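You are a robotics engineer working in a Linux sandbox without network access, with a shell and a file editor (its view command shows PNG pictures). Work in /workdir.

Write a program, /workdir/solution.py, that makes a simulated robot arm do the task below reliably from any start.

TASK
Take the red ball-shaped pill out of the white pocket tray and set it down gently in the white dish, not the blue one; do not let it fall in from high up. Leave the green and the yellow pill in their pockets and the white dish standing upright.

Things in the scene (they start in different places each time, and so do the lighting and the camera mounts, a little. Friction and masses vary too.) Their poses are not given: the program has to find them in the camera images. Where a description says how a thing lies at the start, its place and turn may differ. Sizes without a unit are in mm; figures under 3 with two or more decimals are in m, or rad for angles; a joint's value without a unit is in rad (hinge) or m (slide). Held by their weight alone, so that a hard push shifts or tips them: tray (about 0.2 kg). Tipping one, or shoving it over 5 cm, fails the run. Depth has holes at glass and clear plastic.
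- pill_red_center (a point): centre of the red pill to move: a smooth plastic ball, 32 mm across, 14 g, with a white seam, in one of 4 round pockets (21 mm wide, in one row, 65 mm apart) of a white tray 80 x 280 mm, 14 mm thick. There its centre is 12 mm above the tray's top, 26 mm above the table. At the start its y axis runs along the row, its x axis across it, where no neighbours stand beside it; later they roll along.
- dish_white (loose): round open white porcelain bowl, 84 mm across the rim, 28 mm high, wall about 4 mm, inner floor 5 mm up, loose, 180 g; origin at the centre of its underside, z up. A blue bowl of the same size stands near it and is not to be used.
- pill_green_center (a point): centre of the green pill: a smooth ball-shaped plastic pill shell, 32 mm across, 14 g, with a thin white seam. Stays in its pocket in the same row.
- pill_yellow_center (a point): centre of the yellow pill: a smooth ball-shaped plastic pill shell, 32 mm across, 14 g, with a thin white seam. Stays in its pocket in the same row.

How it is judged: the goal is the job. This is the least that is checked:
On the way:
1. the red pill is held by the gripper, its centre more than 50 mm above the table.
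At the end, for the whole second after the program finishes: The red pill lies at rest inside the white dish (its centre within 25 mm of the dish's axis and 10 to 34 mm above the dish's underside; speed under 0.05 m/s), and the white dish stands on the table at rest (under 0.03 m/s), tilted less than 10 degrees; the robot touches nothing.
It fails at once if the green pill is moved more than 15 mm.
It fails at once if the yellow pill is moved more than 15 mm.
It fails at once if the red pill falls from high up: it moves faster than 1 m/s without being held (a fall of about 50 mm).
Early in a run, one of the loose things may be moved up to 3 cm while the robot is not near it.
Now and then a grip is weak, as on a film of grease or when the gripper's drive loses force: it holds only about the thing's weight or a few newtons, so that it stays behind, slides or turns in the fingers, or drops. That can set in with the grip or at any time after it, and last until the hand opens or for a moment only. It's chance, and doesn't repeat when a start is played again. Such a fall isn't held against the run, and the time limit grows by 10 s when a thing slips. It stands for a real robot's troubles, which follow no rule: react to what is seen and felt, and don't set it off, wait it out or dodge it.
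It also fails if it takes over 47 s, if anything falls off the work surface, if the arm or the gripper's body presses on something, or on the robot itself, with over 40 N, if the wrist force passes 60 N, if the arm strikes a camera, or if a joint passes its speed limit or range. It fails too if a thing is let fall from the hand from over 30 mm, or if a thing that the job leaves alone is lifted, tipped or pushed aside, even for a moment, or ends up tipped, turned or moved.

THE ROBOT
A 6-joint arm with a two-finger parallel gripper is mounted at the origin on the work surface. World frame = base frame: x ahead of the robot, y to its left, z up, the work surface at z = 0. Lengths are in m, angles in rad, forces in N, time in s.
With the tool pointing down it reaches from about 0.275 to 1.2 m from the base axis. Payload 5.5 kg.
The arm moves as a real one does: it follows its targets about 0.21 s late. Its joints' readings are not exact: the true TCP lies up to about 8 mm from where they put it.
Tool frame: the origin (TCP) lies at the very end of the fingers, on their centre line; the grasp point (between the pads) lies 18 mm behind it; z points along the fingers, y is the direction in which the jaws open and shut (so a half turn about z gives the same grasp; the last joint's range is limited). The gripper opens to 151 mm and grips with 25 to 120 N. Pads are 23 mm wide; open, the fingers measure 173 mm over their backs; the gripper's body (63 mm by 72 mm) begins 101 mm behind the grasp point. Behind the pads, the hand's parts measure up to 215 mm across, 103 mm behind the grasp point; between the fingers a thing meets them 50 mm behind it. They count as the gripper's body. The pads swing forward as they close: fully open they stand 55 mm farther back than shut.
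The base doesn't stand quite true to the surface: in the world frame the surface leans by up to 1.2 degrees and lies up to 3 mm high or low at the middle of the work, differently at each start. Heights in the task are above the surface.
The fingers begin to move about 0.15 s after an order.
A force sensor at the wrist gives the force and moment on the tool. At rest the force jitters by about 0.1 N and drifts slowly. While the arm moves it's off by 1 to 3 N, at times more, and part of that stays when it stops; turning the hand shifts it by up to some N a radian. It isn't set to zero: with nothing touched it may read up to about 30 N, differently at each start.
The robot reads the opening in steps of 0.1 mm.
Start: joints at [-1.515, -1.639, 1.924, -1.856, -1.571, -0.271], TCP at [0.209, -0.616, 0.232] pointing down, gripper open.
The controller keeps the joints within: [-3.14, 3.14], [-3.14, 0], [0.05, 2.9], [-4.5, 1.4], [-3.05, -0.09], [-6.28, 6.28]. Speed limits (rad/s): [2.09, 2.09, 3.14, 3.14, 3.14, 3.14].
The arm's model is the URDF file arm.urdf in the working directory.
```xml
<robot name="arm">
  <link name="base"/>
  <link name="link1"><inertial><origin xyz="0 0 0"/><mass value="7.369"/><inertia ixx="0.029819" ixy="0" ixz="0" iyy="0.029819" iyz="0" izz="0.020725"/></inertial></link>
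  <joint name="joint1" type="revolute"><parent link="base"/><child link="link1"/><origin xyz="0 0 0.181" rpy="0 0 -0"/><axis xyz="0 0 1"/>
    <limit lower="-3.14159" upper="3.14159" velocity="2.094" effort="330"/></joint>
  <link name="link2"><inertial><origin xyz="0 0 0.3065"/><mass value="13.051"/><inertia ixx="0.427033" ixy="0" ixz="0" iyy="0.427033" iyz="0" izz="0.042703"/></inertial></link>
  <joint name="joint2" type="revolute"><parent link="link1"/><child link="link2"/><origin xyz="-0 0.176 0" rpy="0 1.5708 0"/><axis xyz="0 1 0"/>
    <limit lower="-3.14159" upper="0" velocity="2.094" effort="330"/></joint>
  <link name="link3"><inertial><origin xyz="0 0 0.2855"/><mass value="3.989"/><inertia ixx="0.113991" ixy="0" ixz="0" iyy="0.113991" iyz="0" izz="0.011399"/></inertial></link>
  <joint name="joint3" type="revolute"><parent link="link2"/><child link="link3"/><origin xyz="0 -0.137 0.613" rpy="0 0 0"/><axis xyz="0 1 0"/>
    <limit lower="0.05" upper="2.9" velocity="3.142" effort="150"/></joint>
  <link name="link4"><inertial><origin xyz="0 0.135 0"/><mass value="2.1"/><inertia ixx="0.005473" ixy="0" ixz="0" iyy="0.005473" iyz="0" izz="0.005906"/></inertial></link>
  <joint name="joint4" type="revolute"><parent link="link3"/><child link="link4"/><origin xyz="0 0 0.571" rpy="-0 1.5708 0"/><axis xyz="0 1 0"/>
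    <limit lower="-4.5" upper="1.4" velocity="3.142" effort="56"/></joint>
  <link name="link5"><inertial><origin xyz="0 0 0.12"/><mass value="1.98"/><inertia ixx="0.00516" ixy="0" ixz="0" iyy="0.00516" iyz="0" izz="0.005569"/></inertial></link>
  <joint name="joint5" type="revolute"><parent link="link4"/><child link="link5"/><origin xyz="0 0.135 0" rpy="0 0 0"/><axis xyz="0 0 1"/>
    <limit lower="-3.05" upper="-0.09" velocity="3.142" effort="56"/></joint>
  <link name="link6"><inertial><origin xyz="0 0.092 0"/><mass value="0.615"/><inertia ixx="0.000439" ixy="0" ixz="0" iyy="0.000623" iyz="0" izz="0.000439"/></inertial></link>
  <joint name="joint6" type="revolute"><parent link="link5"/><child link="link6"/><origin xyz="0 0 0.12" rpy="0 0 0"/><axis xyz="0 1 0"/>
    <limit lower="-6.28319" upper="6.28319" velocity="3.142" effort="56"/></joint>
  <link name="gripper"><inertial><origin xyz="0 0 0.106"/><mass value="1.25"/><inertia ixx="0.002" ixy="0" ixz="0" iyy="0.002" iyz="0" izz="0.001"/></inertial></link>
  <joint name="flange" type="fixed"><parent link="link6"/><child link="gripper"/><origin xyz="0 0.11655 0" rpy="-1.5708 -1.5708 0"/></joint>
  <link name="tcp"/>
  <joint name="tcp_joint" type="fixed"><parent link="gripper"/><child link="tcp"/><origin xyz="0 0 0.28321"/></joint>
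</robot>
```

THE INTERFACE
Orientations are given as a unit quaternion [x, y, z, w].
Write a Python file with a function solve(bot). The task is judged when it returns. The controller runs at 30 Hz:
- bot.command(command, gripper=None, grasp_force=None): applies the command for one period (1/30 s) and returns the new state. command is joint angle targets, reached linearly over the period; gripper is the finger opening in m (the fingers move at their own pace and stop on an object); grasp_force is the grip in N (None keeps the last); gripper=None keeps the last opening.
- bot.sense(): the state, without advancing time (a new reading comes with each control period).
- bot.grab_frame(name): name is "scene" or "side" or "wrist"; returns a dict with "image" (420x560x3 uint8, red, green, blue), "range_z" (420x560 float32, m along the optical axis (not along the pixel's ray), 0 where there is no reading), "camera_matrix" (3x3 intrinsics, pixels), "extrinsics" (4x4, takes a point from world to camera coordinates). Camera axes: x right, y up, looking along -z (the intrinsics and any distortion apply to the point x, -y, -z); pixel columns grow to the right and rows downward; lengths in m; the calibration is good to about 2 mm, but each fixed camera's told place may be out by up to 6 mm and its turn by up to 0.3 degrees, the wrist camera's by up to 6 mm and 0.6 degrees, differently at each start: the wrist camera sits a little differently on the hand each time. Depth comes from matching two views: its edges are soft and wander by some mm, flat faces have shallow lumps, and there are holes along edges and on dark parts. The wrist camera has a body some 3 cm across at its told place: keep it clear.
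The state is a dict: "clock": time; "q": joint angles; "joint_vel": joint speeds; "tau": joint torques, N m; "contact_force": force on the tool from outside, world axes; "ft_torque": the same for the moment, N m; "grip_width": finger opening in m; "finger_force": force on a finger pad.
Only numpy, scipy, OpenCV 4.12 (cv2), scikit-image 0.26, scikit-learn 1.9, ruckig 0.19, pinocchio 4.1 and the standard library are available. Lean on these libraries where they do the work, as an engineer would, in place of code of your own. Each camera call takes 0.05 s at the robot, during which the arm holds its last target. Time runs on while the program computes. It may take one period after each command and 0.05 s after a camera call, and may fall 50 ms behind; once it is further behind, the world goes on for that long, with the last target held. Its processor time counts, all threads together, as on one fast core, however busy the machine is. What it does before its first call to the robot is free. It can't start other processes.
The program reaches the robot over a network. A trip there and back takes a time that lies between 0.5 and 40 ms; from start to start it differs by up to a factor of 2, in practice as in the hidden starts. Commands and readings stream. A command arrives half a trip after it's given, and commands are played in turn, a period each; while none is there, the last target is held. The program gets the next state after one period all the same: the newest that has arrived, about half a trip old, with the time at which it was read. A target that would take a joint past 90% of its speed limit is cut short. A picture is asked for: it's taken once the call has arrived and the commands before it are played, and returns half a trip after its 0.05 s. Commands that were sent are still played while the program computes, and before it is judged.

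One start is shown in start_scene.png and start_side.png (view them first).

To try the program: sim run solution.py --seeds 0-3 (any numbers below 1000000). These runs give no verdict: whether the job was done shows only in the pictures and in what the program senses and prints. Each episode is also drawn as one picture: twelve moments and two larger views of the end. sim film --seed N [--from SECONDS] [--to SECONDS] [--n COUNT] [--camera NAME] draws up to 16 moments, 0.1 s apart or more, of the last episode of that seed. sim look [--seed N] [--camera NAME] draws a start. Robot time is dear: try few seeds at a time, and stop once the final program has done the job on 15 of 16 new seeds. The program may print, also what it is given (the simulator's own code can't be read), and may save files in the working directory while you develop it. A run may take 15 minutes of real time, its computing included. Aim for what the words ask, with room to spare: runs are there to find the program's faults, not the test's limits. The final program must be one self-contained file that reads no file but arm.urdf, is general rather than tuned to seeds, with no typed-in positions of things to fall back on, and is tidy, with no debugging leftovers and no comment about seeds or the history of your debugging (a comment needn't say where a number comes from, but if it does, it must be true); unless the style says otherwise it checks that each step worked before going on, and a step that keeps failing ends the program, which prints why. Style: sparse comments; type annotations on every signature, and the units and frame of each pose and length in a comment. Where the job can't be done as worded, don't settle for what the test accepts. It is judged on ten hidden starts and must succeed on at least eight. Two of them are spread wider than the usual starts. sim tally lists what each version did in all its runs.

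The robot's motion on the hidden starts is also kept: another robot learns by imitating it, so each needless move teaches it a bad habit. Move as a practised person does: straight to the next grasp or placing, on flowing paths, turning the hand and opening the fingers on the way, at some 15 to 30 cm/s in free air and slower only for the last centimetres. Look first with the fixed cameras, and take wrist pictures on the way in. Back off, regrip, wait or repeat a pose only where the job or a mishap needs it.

View /workdir/start_scene.png

View /workdir/start_side.png

```bash
cd /workdir; ls -la; cat arm.urdf | head -50; sim --help; sim run --help; nproc; python -V
```

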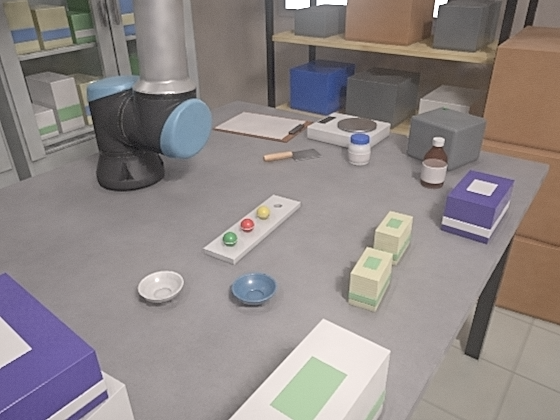

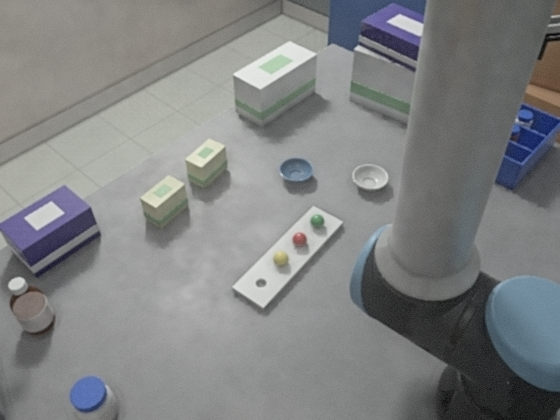

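```text
total 652
drwxr-xr-x  3 agent agent   4096 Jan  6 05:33 .
drwxr-xr-x 23 root  root    4096 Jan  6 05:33 ..
-rw-r--r--  1 agent agent   2863 Jan  1  1970 arm.urdf
drwxr-xr-x  2 agent agent   4096 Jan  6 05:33 pics
-rw-r--r--  1 agent agent 327744 Jan  1  1970 start_scene.png
-rw-r--r--  1 agent agent 318466 Jan  1  1970 start_side.png
<robot name="arm">
  <link name="base"/>
  <link name="link1"><inertial><origin xyz="0 0 0"/><mass value="7.369"/><inertia ixx="0.029819" ixy="0" ixz="0" iyy="0.029819" iyz="0" izz="0.020725"/></inertial></link>
  <joint name="joint1" type="revolute"><parent link="base"/><child link="link1"/><origin xyz="0 0 0.181" rpy="0 0 -0"/><axis xyz="0 0 1"/>
    <limit lower="-3.14159" upper="3.14159" velocity="2.094" effort="330"/></joint>
  <link name="link2"><inertial><origin xyz="0 0 0.3065"/><mass value="13.051"/><inertia ixx="0.427033" ixy="0" ixz="0" iyy="0.427033" iyz="0" izz="0.042703"/></inertial></link>
  <joint name="joint2" type="revolute"><parent link="link1"/><child link="link2"/><origin xyz="-0 0.176 0" rpy="0 1.5708 0"/><axis xyz="0 1 0"/>
    <limit lower="-3.14159" upper="0" velocity="2.094" effort="330"/></joint>
  <link name="link3"><inertial><origin xyz="0 0 0.2855"/><mass value="3.989"/><inertia ixx="0.113991" ixy="0" ixz="0" iyy="0.113991" iyz="0" izz="0.011399"/></inertial></link>
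  <joint name="joint3" type="revolute"><parent link="link2"/><child link="link3"/><origin xyz="0 -0.137 0.613" rpy="0 0 0"/><axis xyz="0 1 0"/>
    <limit lower="0.05" upper="2.9" velocity="3.142" effort="150"/></joint>
  <link name="link4"><inertial><origin xyz="0 0.135 0"/><mass value="2.1"/><inertia ixx="0.005473" ixy="0" ixz="0" iyy="0.005473" iyz="0" izz="0.005906"/></inertial></link>
  <joint name="joint4" type="revolute"><parent link="link3"/><child link="link4"/><origin xyz="0 0 0.571" rpy="-0 1.5708 0"/><axis xyz="0 1 0"/>
    <limit lower="-4.5" upper="1.4" velocity="3.142" effort="56"/></joint>
  <link name="link5"><inertial><origin xyz="0 0 0.12"/><mass value="1.98"/><inertia ixx="0.00516" ixy="0" ixz="0" iyy="0.00516" iyz="0" izz="0.005569"/></inertial></link>
  <joint name="joint5" type="revolute"><parent link="link4"/><child link="link5"/><origin xyz="0 0.135 0" rpy="0 0 0"/><axis xyz="0 0 1"/>
    <limit lower="-3.05" upper="-0.09" velocity="3.142" effort="56"/></joint>
  <link name="link6"><inertial><origin xyz="0 0.092 0"/><mass value="0.615"/><inertia ixx="0.000439" ixy="0" ixz="0" iyy="0.000623" iyz="0" izz="0.000439"/></inertial></link>
  <joint name="joint6" type="revolute"><parent link="link5"/><child link="link6"/><origin xyz="0 0 0.12" rpy="0 0 0"/><axis xyz="0 1 0"/>
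    <limit lower="-6.28319" upper="6.28319" velocity="3.142" effort="56"/></joint>
  <link name="gripper"><inertial><origin xyz="0 0 0.106"/><mass value="1.25"/><inertia ixx="0.002" ixy="0" ixz="0" iyy="0.002" iyz="0" izz="0.001"/></inertial></link>
  <joint name="flange" type="fixed"><parent link="link6"/><child link="gripper"/><origin xyz="0 0.11655 0" rpy="-1.5708 -1.5708 0"/></joint>
  <link name="tcp"/>
  <joint name="tcp_joint" type="fixed"><parent link="gripper"/><child link="tcp"/><origin xyz="0 0 0.28321"/></joint>
</robot>usage: sim [-h] {run,look,film,tally} ...

positional arguments:
  {run,look,film,tally}

options:
  -h, --help            show this help message and exit
usage: sim run [-h] [--seeds SEEDS] [--film] program

positional arguments:
  program

options:
  -h, --help     show this help message and exit
  --seeds SEEDS
  --film
4
Python 3.13.15
```

```bash
cd /workdir; sim look --help; sim film --help; for s in 1 2 3 4 5 6; do sim look --seed $s; done; sim look --seed 1 --camera wrist; ls pics
```

```text
usage: sim look [-h] [--seed SEED] [--camera CAMERA]

options:
  -h, --help       show this help message and exit
  --seed SEED
  --camera CAMERA
usage: sim film [-h] [--seed SEED] [--from START] [--to STOP] [--n N]
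                [--camera CAMERA]

options:
  -h, --help       show this help message and exit
  --seed SEED
  --from START
  --to STOP
  --n N
  --camera CAMERA
picture: /workdir/pics/look_1.png
picture: /workdir/pics/look_2.png
picture: /workdir/pics/look_3.png
picture: /workdir/pics/look_4.png
picture: /workdir/pics/look_5.png
picture: /workdir/pics/look_6.png
picture: /workdir/pics/look_7.png
look_1.png
look_2.png
look_3.png
look_4.png
look_5.png
look_6.png
look_7.png
```

```bash
cd /workdir; python -c "
import cv2,numpy as np
ims=[cv2.imread(f'pics/look_{i}.png') for i in range(1,8)]
print([i.shape for i in ims])
ims=[i for i in ims[:6]]
cv2.imwrite('pics/m.png',np.vstack([np.hstack(ims[:3]),np.hstack(ims[3:])]))"
```

View /workdir/pics/m.png

View /workdir/pics/look_7.png

```text
[(420, 560, 3), (420, 560, 3), (420, 560, 3), (420, 560, 3), (420, 560, 3), (420, 560, 3), (420, 560, 3)]
```

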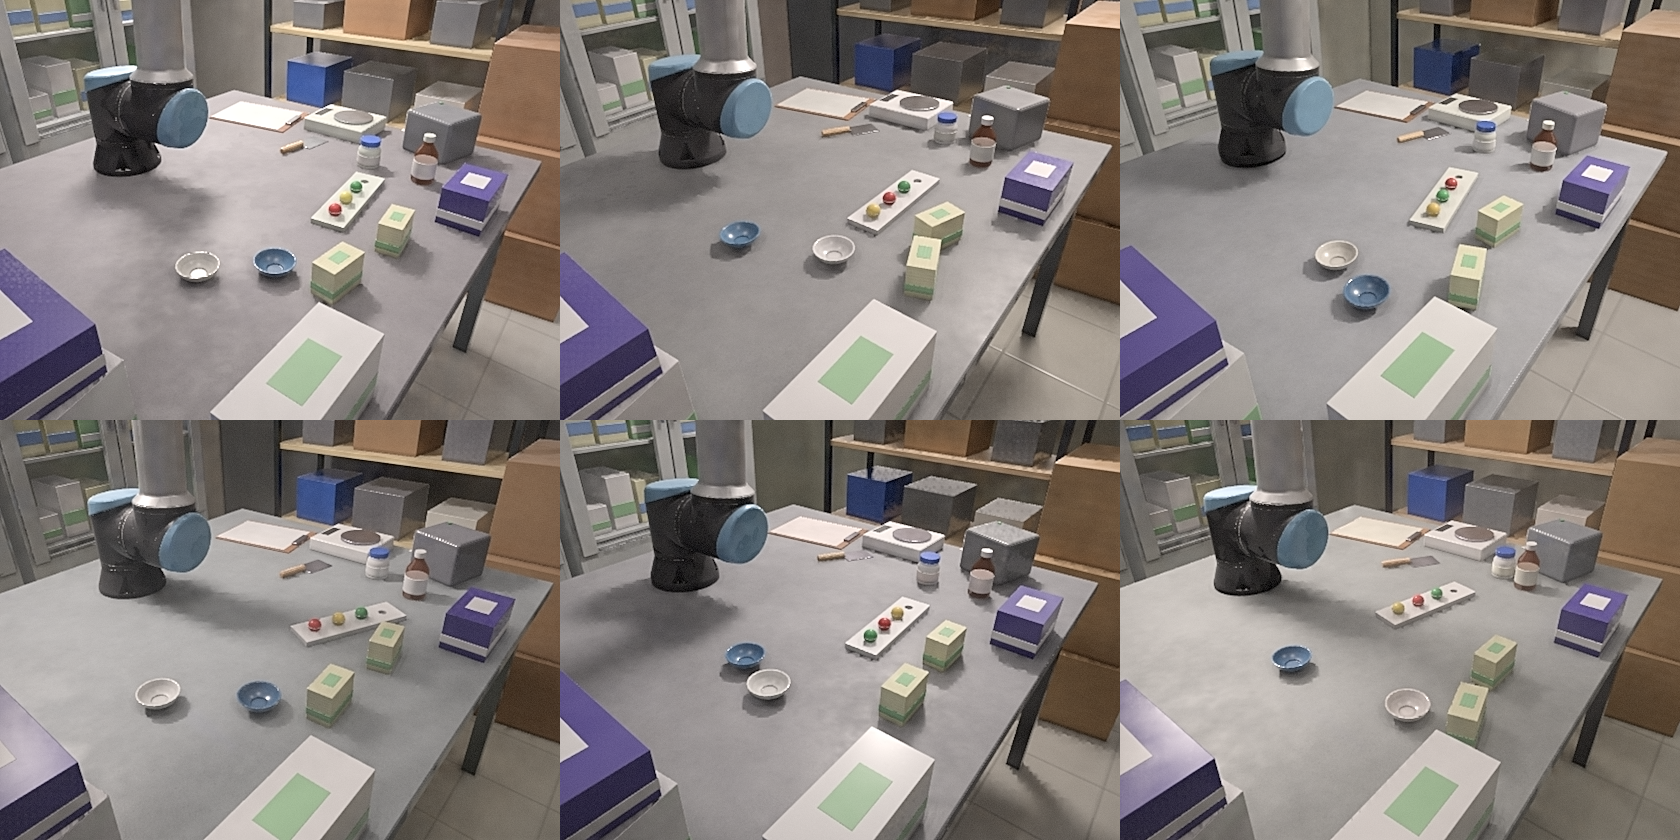

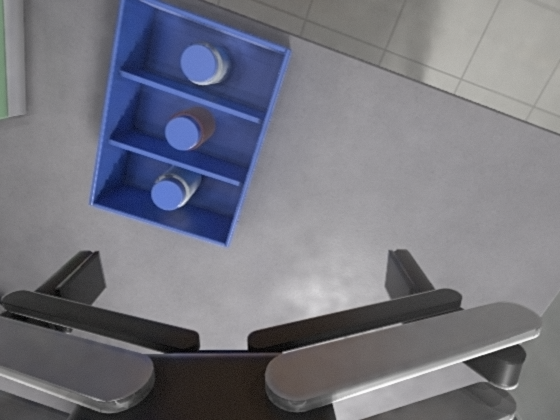

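```bash
cd /workdir; mkdir -p data; cat > probe.py <<'E'
import pickle, time, numpy as np, os
def solve(bot):
    d={'s':bot.sense()}
    for n in ('scene','side','wrist'):
        d[n]=bot.grab_frame(n); print(n,bot.sense()['clock'])
    k=len([f for f in os.listdir('/workdir/data') if f.startswith('p')])
    pickle.dump(d,open(f'/workdir/data/p{k}_{time.time_ns()%1000}.pkl','wb'))
    print(d['s'])
E
sim run probe.py --seeds 0-3; ls data
```

```text
seed 0: ran (1.51 s)
  peaks (forces smoothed over 0.04 s; joint_speed as a share of its limit): {'wrist_N': 0.04, 'joint_speed': 0.0}
  printed:
    scene 0.0583
    side 0.1333
    wrist 0.2
    {'clock': 0.0, 'q': array([-1.51500113, -1.63870039,  1.92420189, -1.8562996 , -1.57080005,
           -0.2710026 ]), 'joint_vel': array([ 1.39917857e-03, -7.81687843e-04, -2.59311657e-03, -1.70369718e-03,
           -1.94113917e-03,  3.63419417e-05]), 'tau': array([-3.54799014e-01, -3.92887367e+01, -4.72722391e+01, -4.56615030e+00,
           -6.20751684e-03,  1.05829730e-02]), 'contact_force': array([ 2.49547035,  4.78831695, -8.01992176]), 'ft_torque': array([ 0.15745366, -0.00881971,  0.04462326]), 'finger_force': 0.0, 'grip_width': 0.15079199999999998}
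seed 1: ran (1.52 s)
  peaks (forces smoothed over 0.04 s; joint_speed as a share of its limit): {'wrist_N': 0.04, 'joint_speed': 0.0}
  printed:
    scene 0.0667
    side 0.1333
    wrist 0.2083
    {'clock': 0.0, 'q': array([-1.51499981, -1.63869914,  1.92420024, -1.85630114, -1.57079967,
           -0.27099916]), 'joint_vel': array([-3.39872736e-04,  3.47728187e-04, -2.66649745e-03,  5.53274880e-05,
            2.94775014e-03,  2.45820014e-03]), 'tau': array([ 7.20038528e-01, -4.02488624e+01, -4.70781085e+01, -4.52589629e+00,
            7.56494878e-02,  2.44973942e-02]), 'contact_force': array([ 0.71085582, -4.57052981, -2.06819874]), 'ft_torque': array([0.01892465, 0.00329864, 0.01199408]), 'finger_force': 0.0, 'grip_width': 0.15079199999999998}
seed 2: ran (1.52 s)
  peaks (forces smoothed over 0.04 s; joint_speed as a share of its limit): {'wrist_N': 0.04, 'joint_speed': 0.0}
  printed:
    scene 0.0667
    side 0.1333
    wrist 0.2083
    {'clock': 0.0, 'q': array([-1.51499815, -1.63869916,  1.92420091, -1.85629962, -1.57080109,
           -0.27099825]), 'joint_vel': array([-0.00116317, -0.00136864,  0.00222654,  0.00085932,  0.00207725,
           -0.00209185]), 'tau': array([-5.96784915e-01, -3.91370878e+01, -4.73141706e+01, -4.57441454e+00,
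           -1.64294069e-02, -1.89382234e-02]), 'contact_force': array([-0.18665119, -1.73698016, -6.8839937 ]), 'ft_torque': array([ 0.03845897, -0.10288427,  0.02615405]), 'finger_force': 0.0, 'grip_width': 0.15079199999999998}
seed 3: ran (1.5 s)
  peaks (forces smoothed over 0.04 s; joint_speed as a share of its limit): {'wrist_N': 0.04, 'joint_speed': 0.0}
  printed:
    scene 0.0583
    side 0.125
    wrist 0.1917
    {'clock': 0.0, 'q': array([-1.51499926, -1.6386994 ,  1.92419971, -1.85629996, -1.57079796,
           -0.27099995]), 'joint_vel': array([-0.00106451,  0.00162793, -0.00026661,  0.0013361 ,  0.0001171 ,
           -0.00137866]), 'tau': array([-9.51688258e-01, -3.99230336e+01, -4.71690435e+01, -4.51539178e+00,
           -5.37860659e-02, -3.83830832e-03]), 'contact_force': array([ 2.26184137e+00, -8.50770379e-04,  2.27329510e-01]), 'ft_torque': array([-0.0085335 , -0.02821805,  0.02343452]), 'finger_force': 0.0, 'grip_width': 0.15079199999999998}
4 run
p0_648.pkl
p1_478.pkl
p2_771.pkl
p3_957.pkl
```

```bash
cd /workdir; cat > view.py <<'E'
import pickle,glob,numpy as np,cv2,pinocchio as pin
np.set_printoptions(precision=4,suppress=True,linewidth=150)
m=pin.buildModelFromUrdf('arm.urdf');dd=m.createData()
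def cloud(f):
    K=f['camera_matrix'];z=f['range_z'];v,u=np.mgrid[:420,:560]
    p=np.stack([(u-K[0,2])/K[0,0]*z,-(v-K[1,2])/K[1,1]*z,-z],-1)
    T=np.linalg.inv(f['extrinsics']);return p@T[:3,:3].T+T[:3,3]
if __name__=='__main__':
  rows=[]
  for fn in sorted(glob.glob('data/p*')):
    d=pickle.load(open(fn,'rb'))
    pin.framesForwardKinematics(m,dd,d['s']['q']);T=dd.oMf[m.getFrameId('tcp')].homogeneous
    row=[]
    for n in('scene','side','wrist'):
        f=d[n];
        if fn.startswith('data/p0'):print(n,f.keys(),f['camera_matrix'],T,sep='\n')
        print(n,np.linalg.inv(f['extrinsics'])[:3,3])
        if n=='wrist':print(np.linalg.inv(T)@np.linalg.inv(f['extrinsics']))
        P=cloud(f);h=np.clip((P[...,2]+.015)/.06*255,0,255).astype(np.uint8)
        c=cv2.applyColorMap(h,cv2.COLORMAP_TURBO);c[f['range_z']==0]=0;row.append(c)
    rows.append(np.hstack(row))
  cv2.imwrite('pics/m.png',np.vstack(rows[:3]))
E
python view.py
```

View /workdir/pics/m.png

```text
scene
dict_keys(['image', 'range_z', 'camera_matrix', 'extrinsics'])
[[462.2592   0.     271.0464]
 [  0.     462.2592 210.1196]
 [  0.       0.       1.    ]]
[[ 0.321  -0.9471 -0.      0.2087]
 [-0.9471 -0.321   0.     -0.6156]
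 [-0.      0.     -1.      0.232 ]
 [ 0.      0.      0.      1.    ]]
scene [ 1.0779 -0.7068  0.5706]
side
dict_keys(['image', 'range_z', 'camera_matrix', 'extrinsics'])
[[551.9814   0.     272.0999]
 [  0.     551.9814 212.8102]
 [  0.       0.       1.    ]]
[[ 0.321  -0.9471 -0.      0.2087]
 [-0.9471 -0.321   0.     -0.6156]
 [-0.      0.     -1.      0.232 ]
 [ 0.      0.      0.      1.    ]]
side [-0.0197  0.5179  0.9379]
wrist
dict_keys(['image', 'range_z', 'camera_matrix', 'extrinsics'])
[[358.2651   0.     283.8732]
 [  0.     358.2651 205.2714]
 [  0.       0.       1.    ]]
[[ 0.321  -0.9471 -0.      0.2087]
 [-0.9471 -0.321   0.     -0.6156]
 [-0.      0.     -1.      0.232 ]
 [ 0.      0.      0.      1.    ]]
wrist [ 0.2243 -0.7128  0.4551]
[[-0.0009  0.9352  0.354   0.0971]
 [ 1.      0.0008  0.0004  0.0164]
 [ 0.0001  0.354  -0.9352 -0.2231]
 [ 0.      0.      0.      1.    ]]
scene [ 1.0676 -0.7176  0.5842]
side [-0.0504  0.5313  0.8866]
wrist [ 0.2243 -0.7128  0.4551]
[[-0.0009  0.9352  0.354   0.0971]
 [ 1.      0.0008  0.0004  0.0164]
 [ 0.0001  0.354  -0.9352 -0.2231]
 [ 0.      0.      0.      1.    ]]
scene [ 1.0725 -0.7258  0.5463]
side [0.0025 0.5279 0.9192]
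wrist [ 0.2243 -0.7128  0.4551]
[[-0.0009  0.9352  0.354   0.0971]
 [ 1.      0.0008  0.0004  0.0164]
 [ 0.0001  0.354  -0.9352 -0.2231]
 [ 0.      0.      0.      1.    ]]
scene [ 1.0609 -0.7115  0.5878]
side [-0.0119  0.5026  0.9054]
wrist [ 0.2243 -0.7128  0.4551]
[[-0.0009  0.9352  0.354   0.0971]
 [ 1.      0.0008  0.0004  0.0164]
 [ 0.0001  0.354  -0.9352 -0.2231]
 [ 0.      0.      0.      1.    ]]
```

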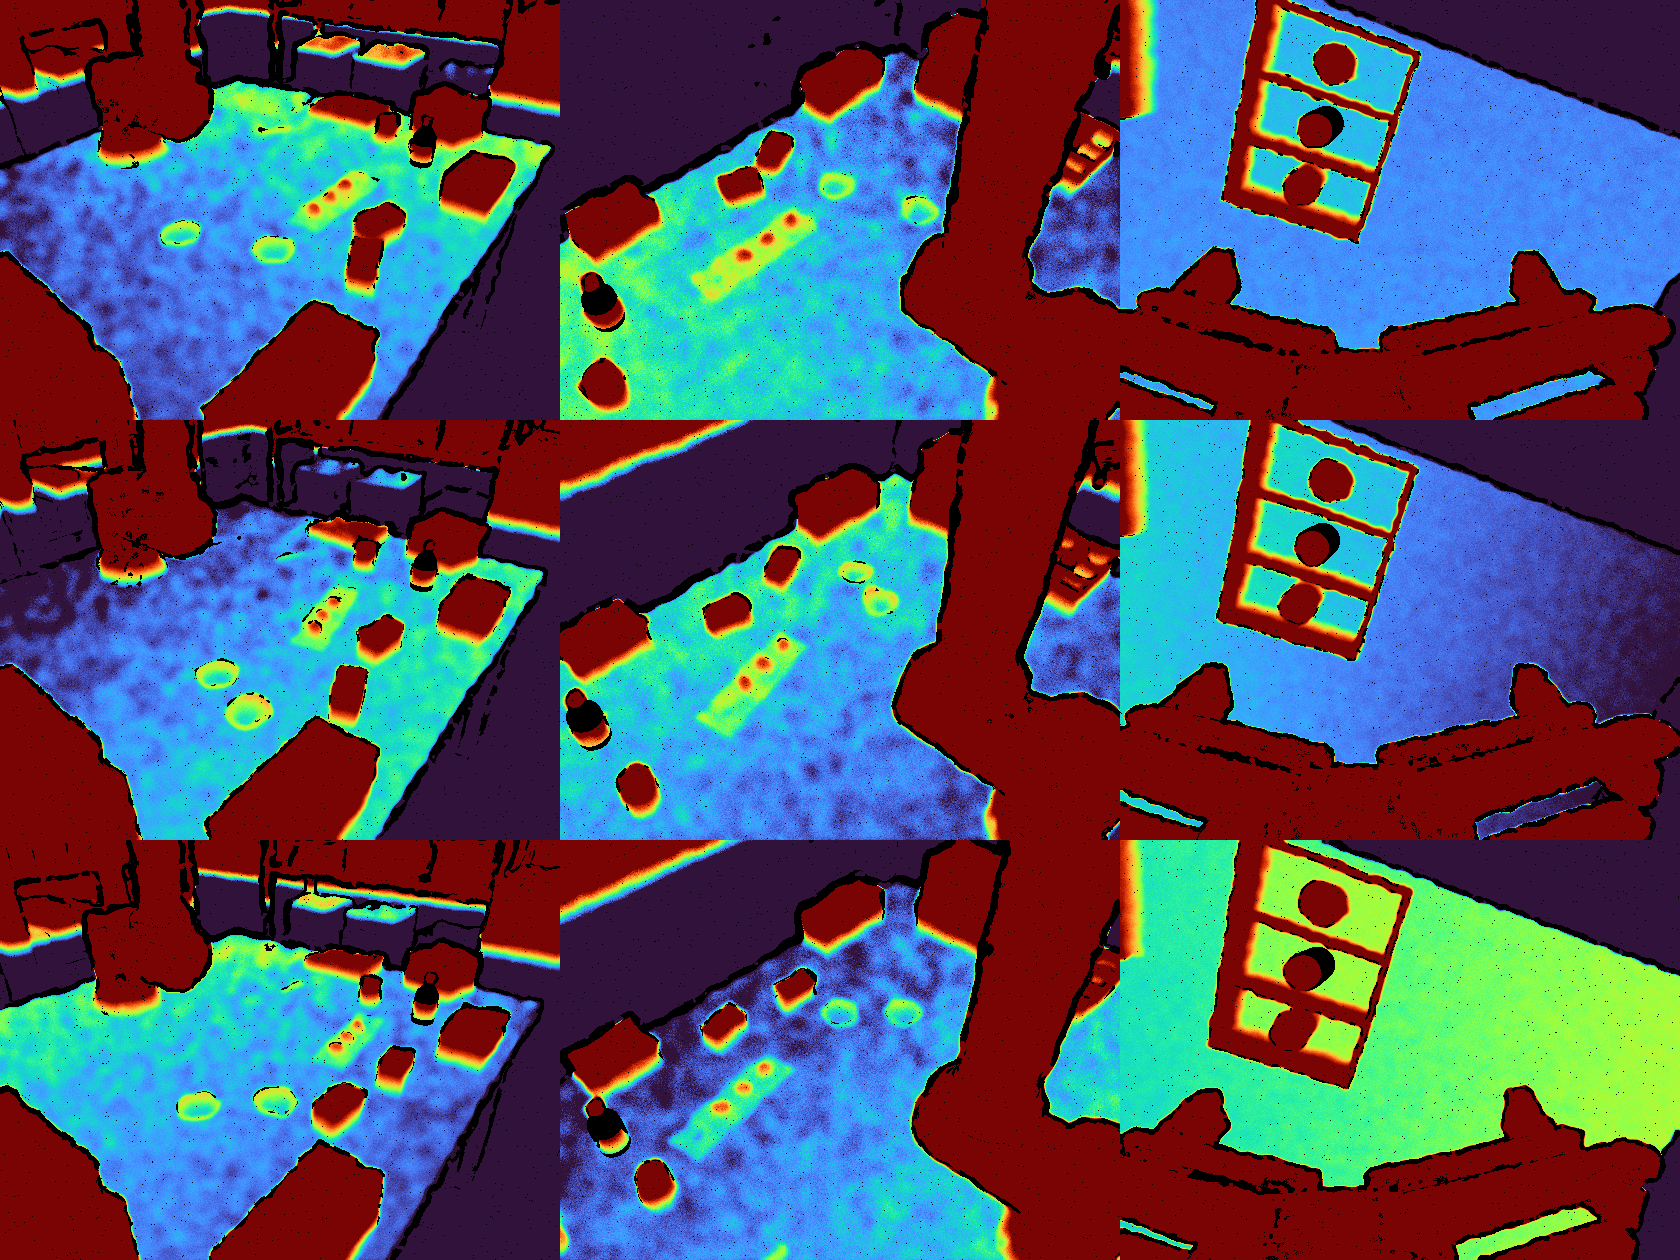

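```bash
cd /workdir; cat > v2.py <<'E'
from view import *
out=[];z=[]
for fn in sorted(glob.glob('data/p*')):
    d=pickle.load(open(fn,'rb'))
    H=np.full((400,300),-1.);C=np.zeros((400,300,3),np.uint8)
    for n in('scene','side'):
        f=d[n];P=cloud(f);ok=f['range_z']>0
        P=P[ok];c=f['image'][ok]
        i=((0.8-P[:,1])/.004).astype(int);j=((P[:,0])/.004).astype(int)
        k=(i>=0)&(i<400)&(j>=0)&(j<300)&(P[:,2]>-.03)
        o=np.argsort(P[k,2]);C[i[k][o],j[k][o]]=c[k][o];np.maximum.at(H,(i[k],j[k]),P[k,2])
    h=cv2.applyColorMap(np.clip(H/.3*255,0,255).astype(np.uint8),cv2.COLORMAP_TURBO)
    out.append(np.vstack([C[...,::-1],h]))
    w=d['wrist']['image'][...,::-1]
    z.append(cv2.resize(np.hstack([w[225:325,30:130],w[225:325,365:465]]),None,fx=4,fy=4,interpolation=cv2.INTER_CUBIC))
cv2.imwrite('pics/m.png',cv2.resize(np.hstack(out),None,fx=1.4,fy=1.4))
cv2.imwrite('pics/m2.png',np.vstack([np.hstack(z[:2]),np.hstack(z[2:])]))
E
python v2.py
```

View /workdir/pics/m.png

View /workdir/pics/m2.png

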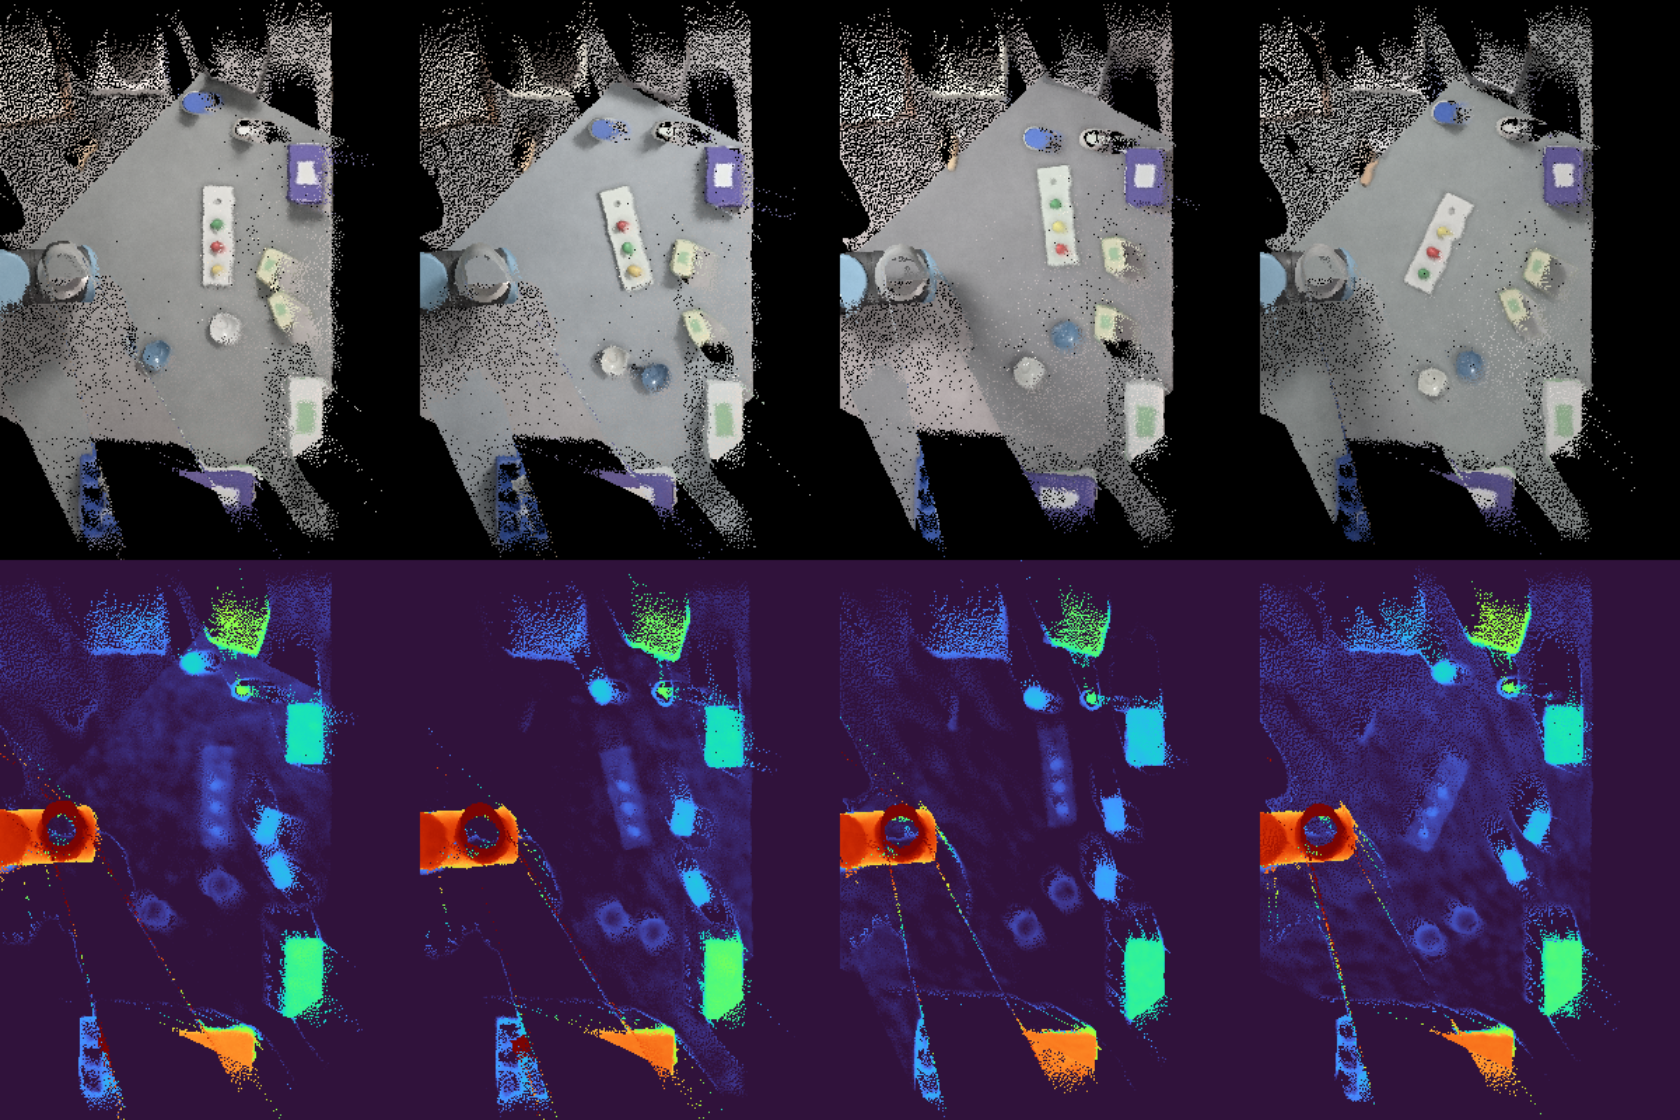

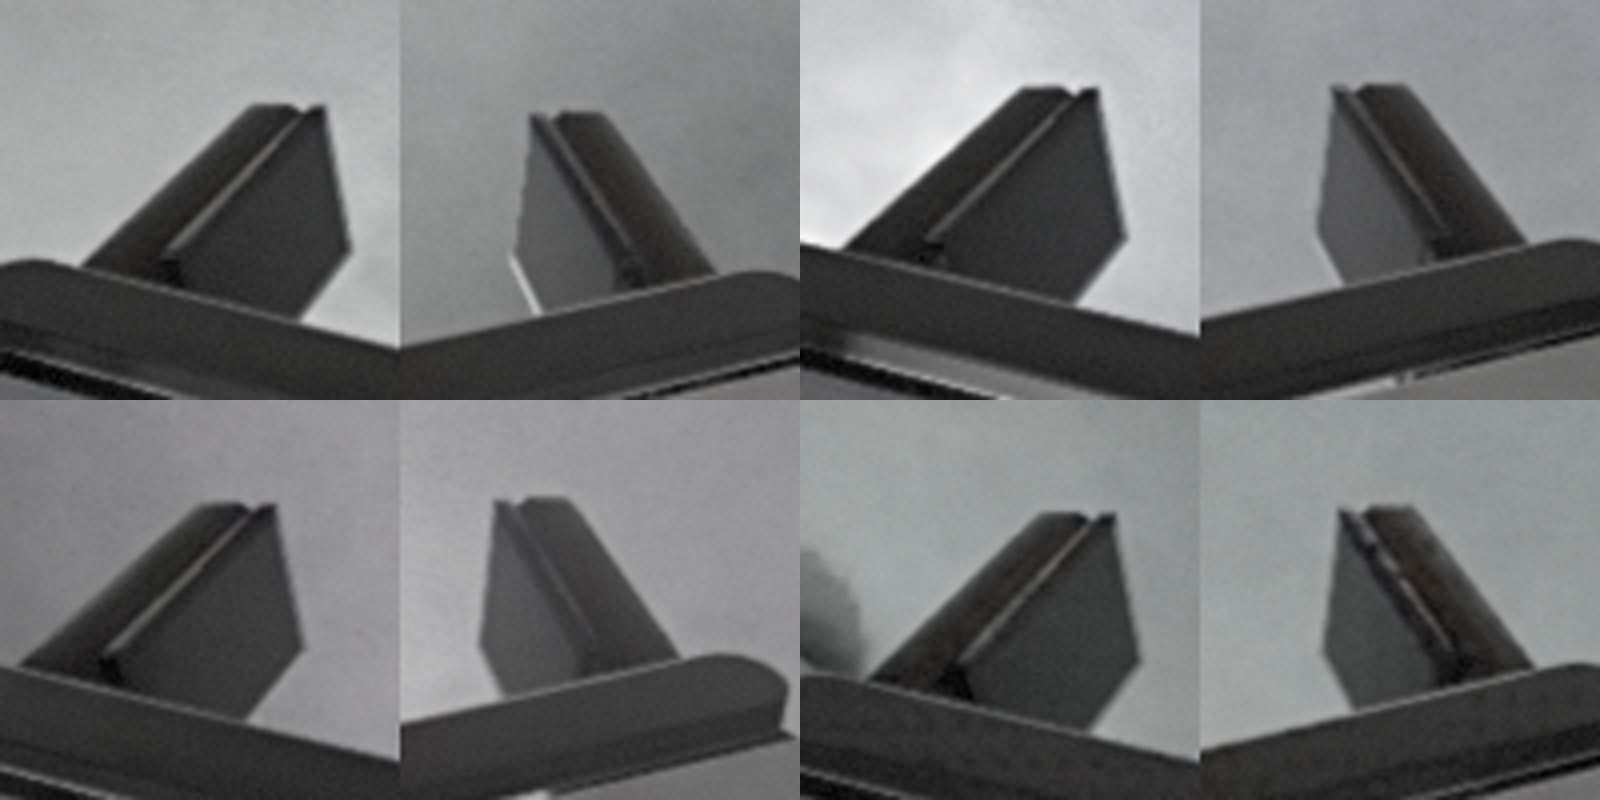

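```bash
cd /workdir; cat > probe2.py <<'E'
import pickle, time, numpy as np, os, pinocchio as pin, cv2
m=pin.buildModelFromUrdf('arm.urdf');dd=m.createData();F=m.getFrameId('tcp')
def fk(q):
    pin.framesForwardKinematics(m,dd,q);return dd.oMf[F].copy()
def ik(p,yaw,q):
    c,s=np.cos(yaw),np.sin(yaw);T=pin.SE3(np.array([[c,s,0],[s,-c,0],[0,0,-1.]]),np.array(p));q=q.copy()
    for _ in range(6):
        e=pin.log6(fk(q).actInv(T)).vector
        q+=np.linalg.solve(pin.computeFrameJacobian(m,dd,q,F),e)
    return q
def cloud(f):
    K=f['camera_matrix'];z=f['range_z'];v,u=np.mgrid[:420,:560]
    p=np.stack([(u-K[0,2])/K[0,0]*z,-(v-K[1,2])/K[1,1]*z,-z],-1)
    T=np.linalg.inv(f['extrinsics']);return p@T[:3,:3].T+T[:3,3]
def solve(bot):
    log=[];fr=[];S={'q':bot.sense()['q'].copy()}
    def grab(n,tag):
        a=bot.sense();f=bot.grab_frame(n);f.update(name=n,tag=tag,before=a,after=bot.sense());fr.append(f);return f
    def cmd(q,g=None):
        s=bot.command(q,gripper=g);log.append((q.copy(),g,s));S['q']=q
    def move(p,yaw,T,g=None,pics=()):
        M=fk(S['q']);p0=M.translation.copy();y0=np.arctan2(M.rotation[1,0],M.rotation[0,0]);n=int(T*30)
        for i in range(1,n+1):
            u=i/n;u=u*u*(3-2*u);cmd(ik(p0+(np.array(p)-p0)*u,y0+(yaw-y0)*u,S['q']),g)
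            if i in pics:grab('wrist','moving')
    def wait(T,g=None):
        for _ in range(int(T*30)):cmd(S['q'],g)
    grab('scene','start');f=grab('side','start');grab('wrist','start')
    P=cloud(f);im=f['image'].astype(int)
    k=(im[...,0]>1.7*im[...,1])&(im[...,0]>1.5*im[...,2])&(im[...,0]>70)&(P[...,2]<.06)&(P[...,2]>0.01)&(abs(P[...,1])<.3)&(P[...,0]>.35)
    red=np.median(P[k],0);print(red)
    dish=np.array([.555,-.30])
    move([red[0],red[1],.12],-np.pi/2,3.5,.056,pics=(50,70,85,95));wait(.6);grab('wrist','h120');grab('scene','h120');grab('side','h120')
    move([red[0],red[1],.065],-np.pi/2,.8,pics=(12,));wait(.5);grab('wrist','h65')
    for g in (.044,.032,0.0,.08,.11,.056):
        wait(1.0,g);grab('wrist',f'g{g}')
    move([red[0],red[1],.11],-np.pi/2,.5)
    move([*dish,.11],-np.pi/2,2,.032,pics=(20,35,48));wait(.5);grab('wrist','dish110')
    move([*dish,.055],-np.pi/2,.8);wait(.5);grab('wrist','dish55');grab('scene','dish55')
    move([dish[0],dish[1]+.06,.055],-np.pi/2,.8,.1);wait(.5);grab('wrist','dishoff')
    pickle.dump((log,fr),open('/workdir/data/e0.pkl','wb'))
E
python - <<'E'
from view import *
for fn in sorted(glob.glob('data/p*')):
    d=pickle.load(open(fn,'rb'));P=cloud(d['scene']);print(fn,P[287,160],d['scene']['image'][225,247])
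E
sim look --seed 0
```

```text
data/p0_648.pkl [ 0.5057 -0.3252 -0.0066] [157 151 148]
data/p1_478.pkl [ 0.5149 -0.3366 -0.0045] [168 164 163]
data/p2_771.pkl [ 0.5003 -0.3161 -0.0019] [206 198 196]
data/p3_957.pkl [ 0.4945 -0.317   0.0004] [171 171 169]
picture: /workdir/pics/look_8.png
```

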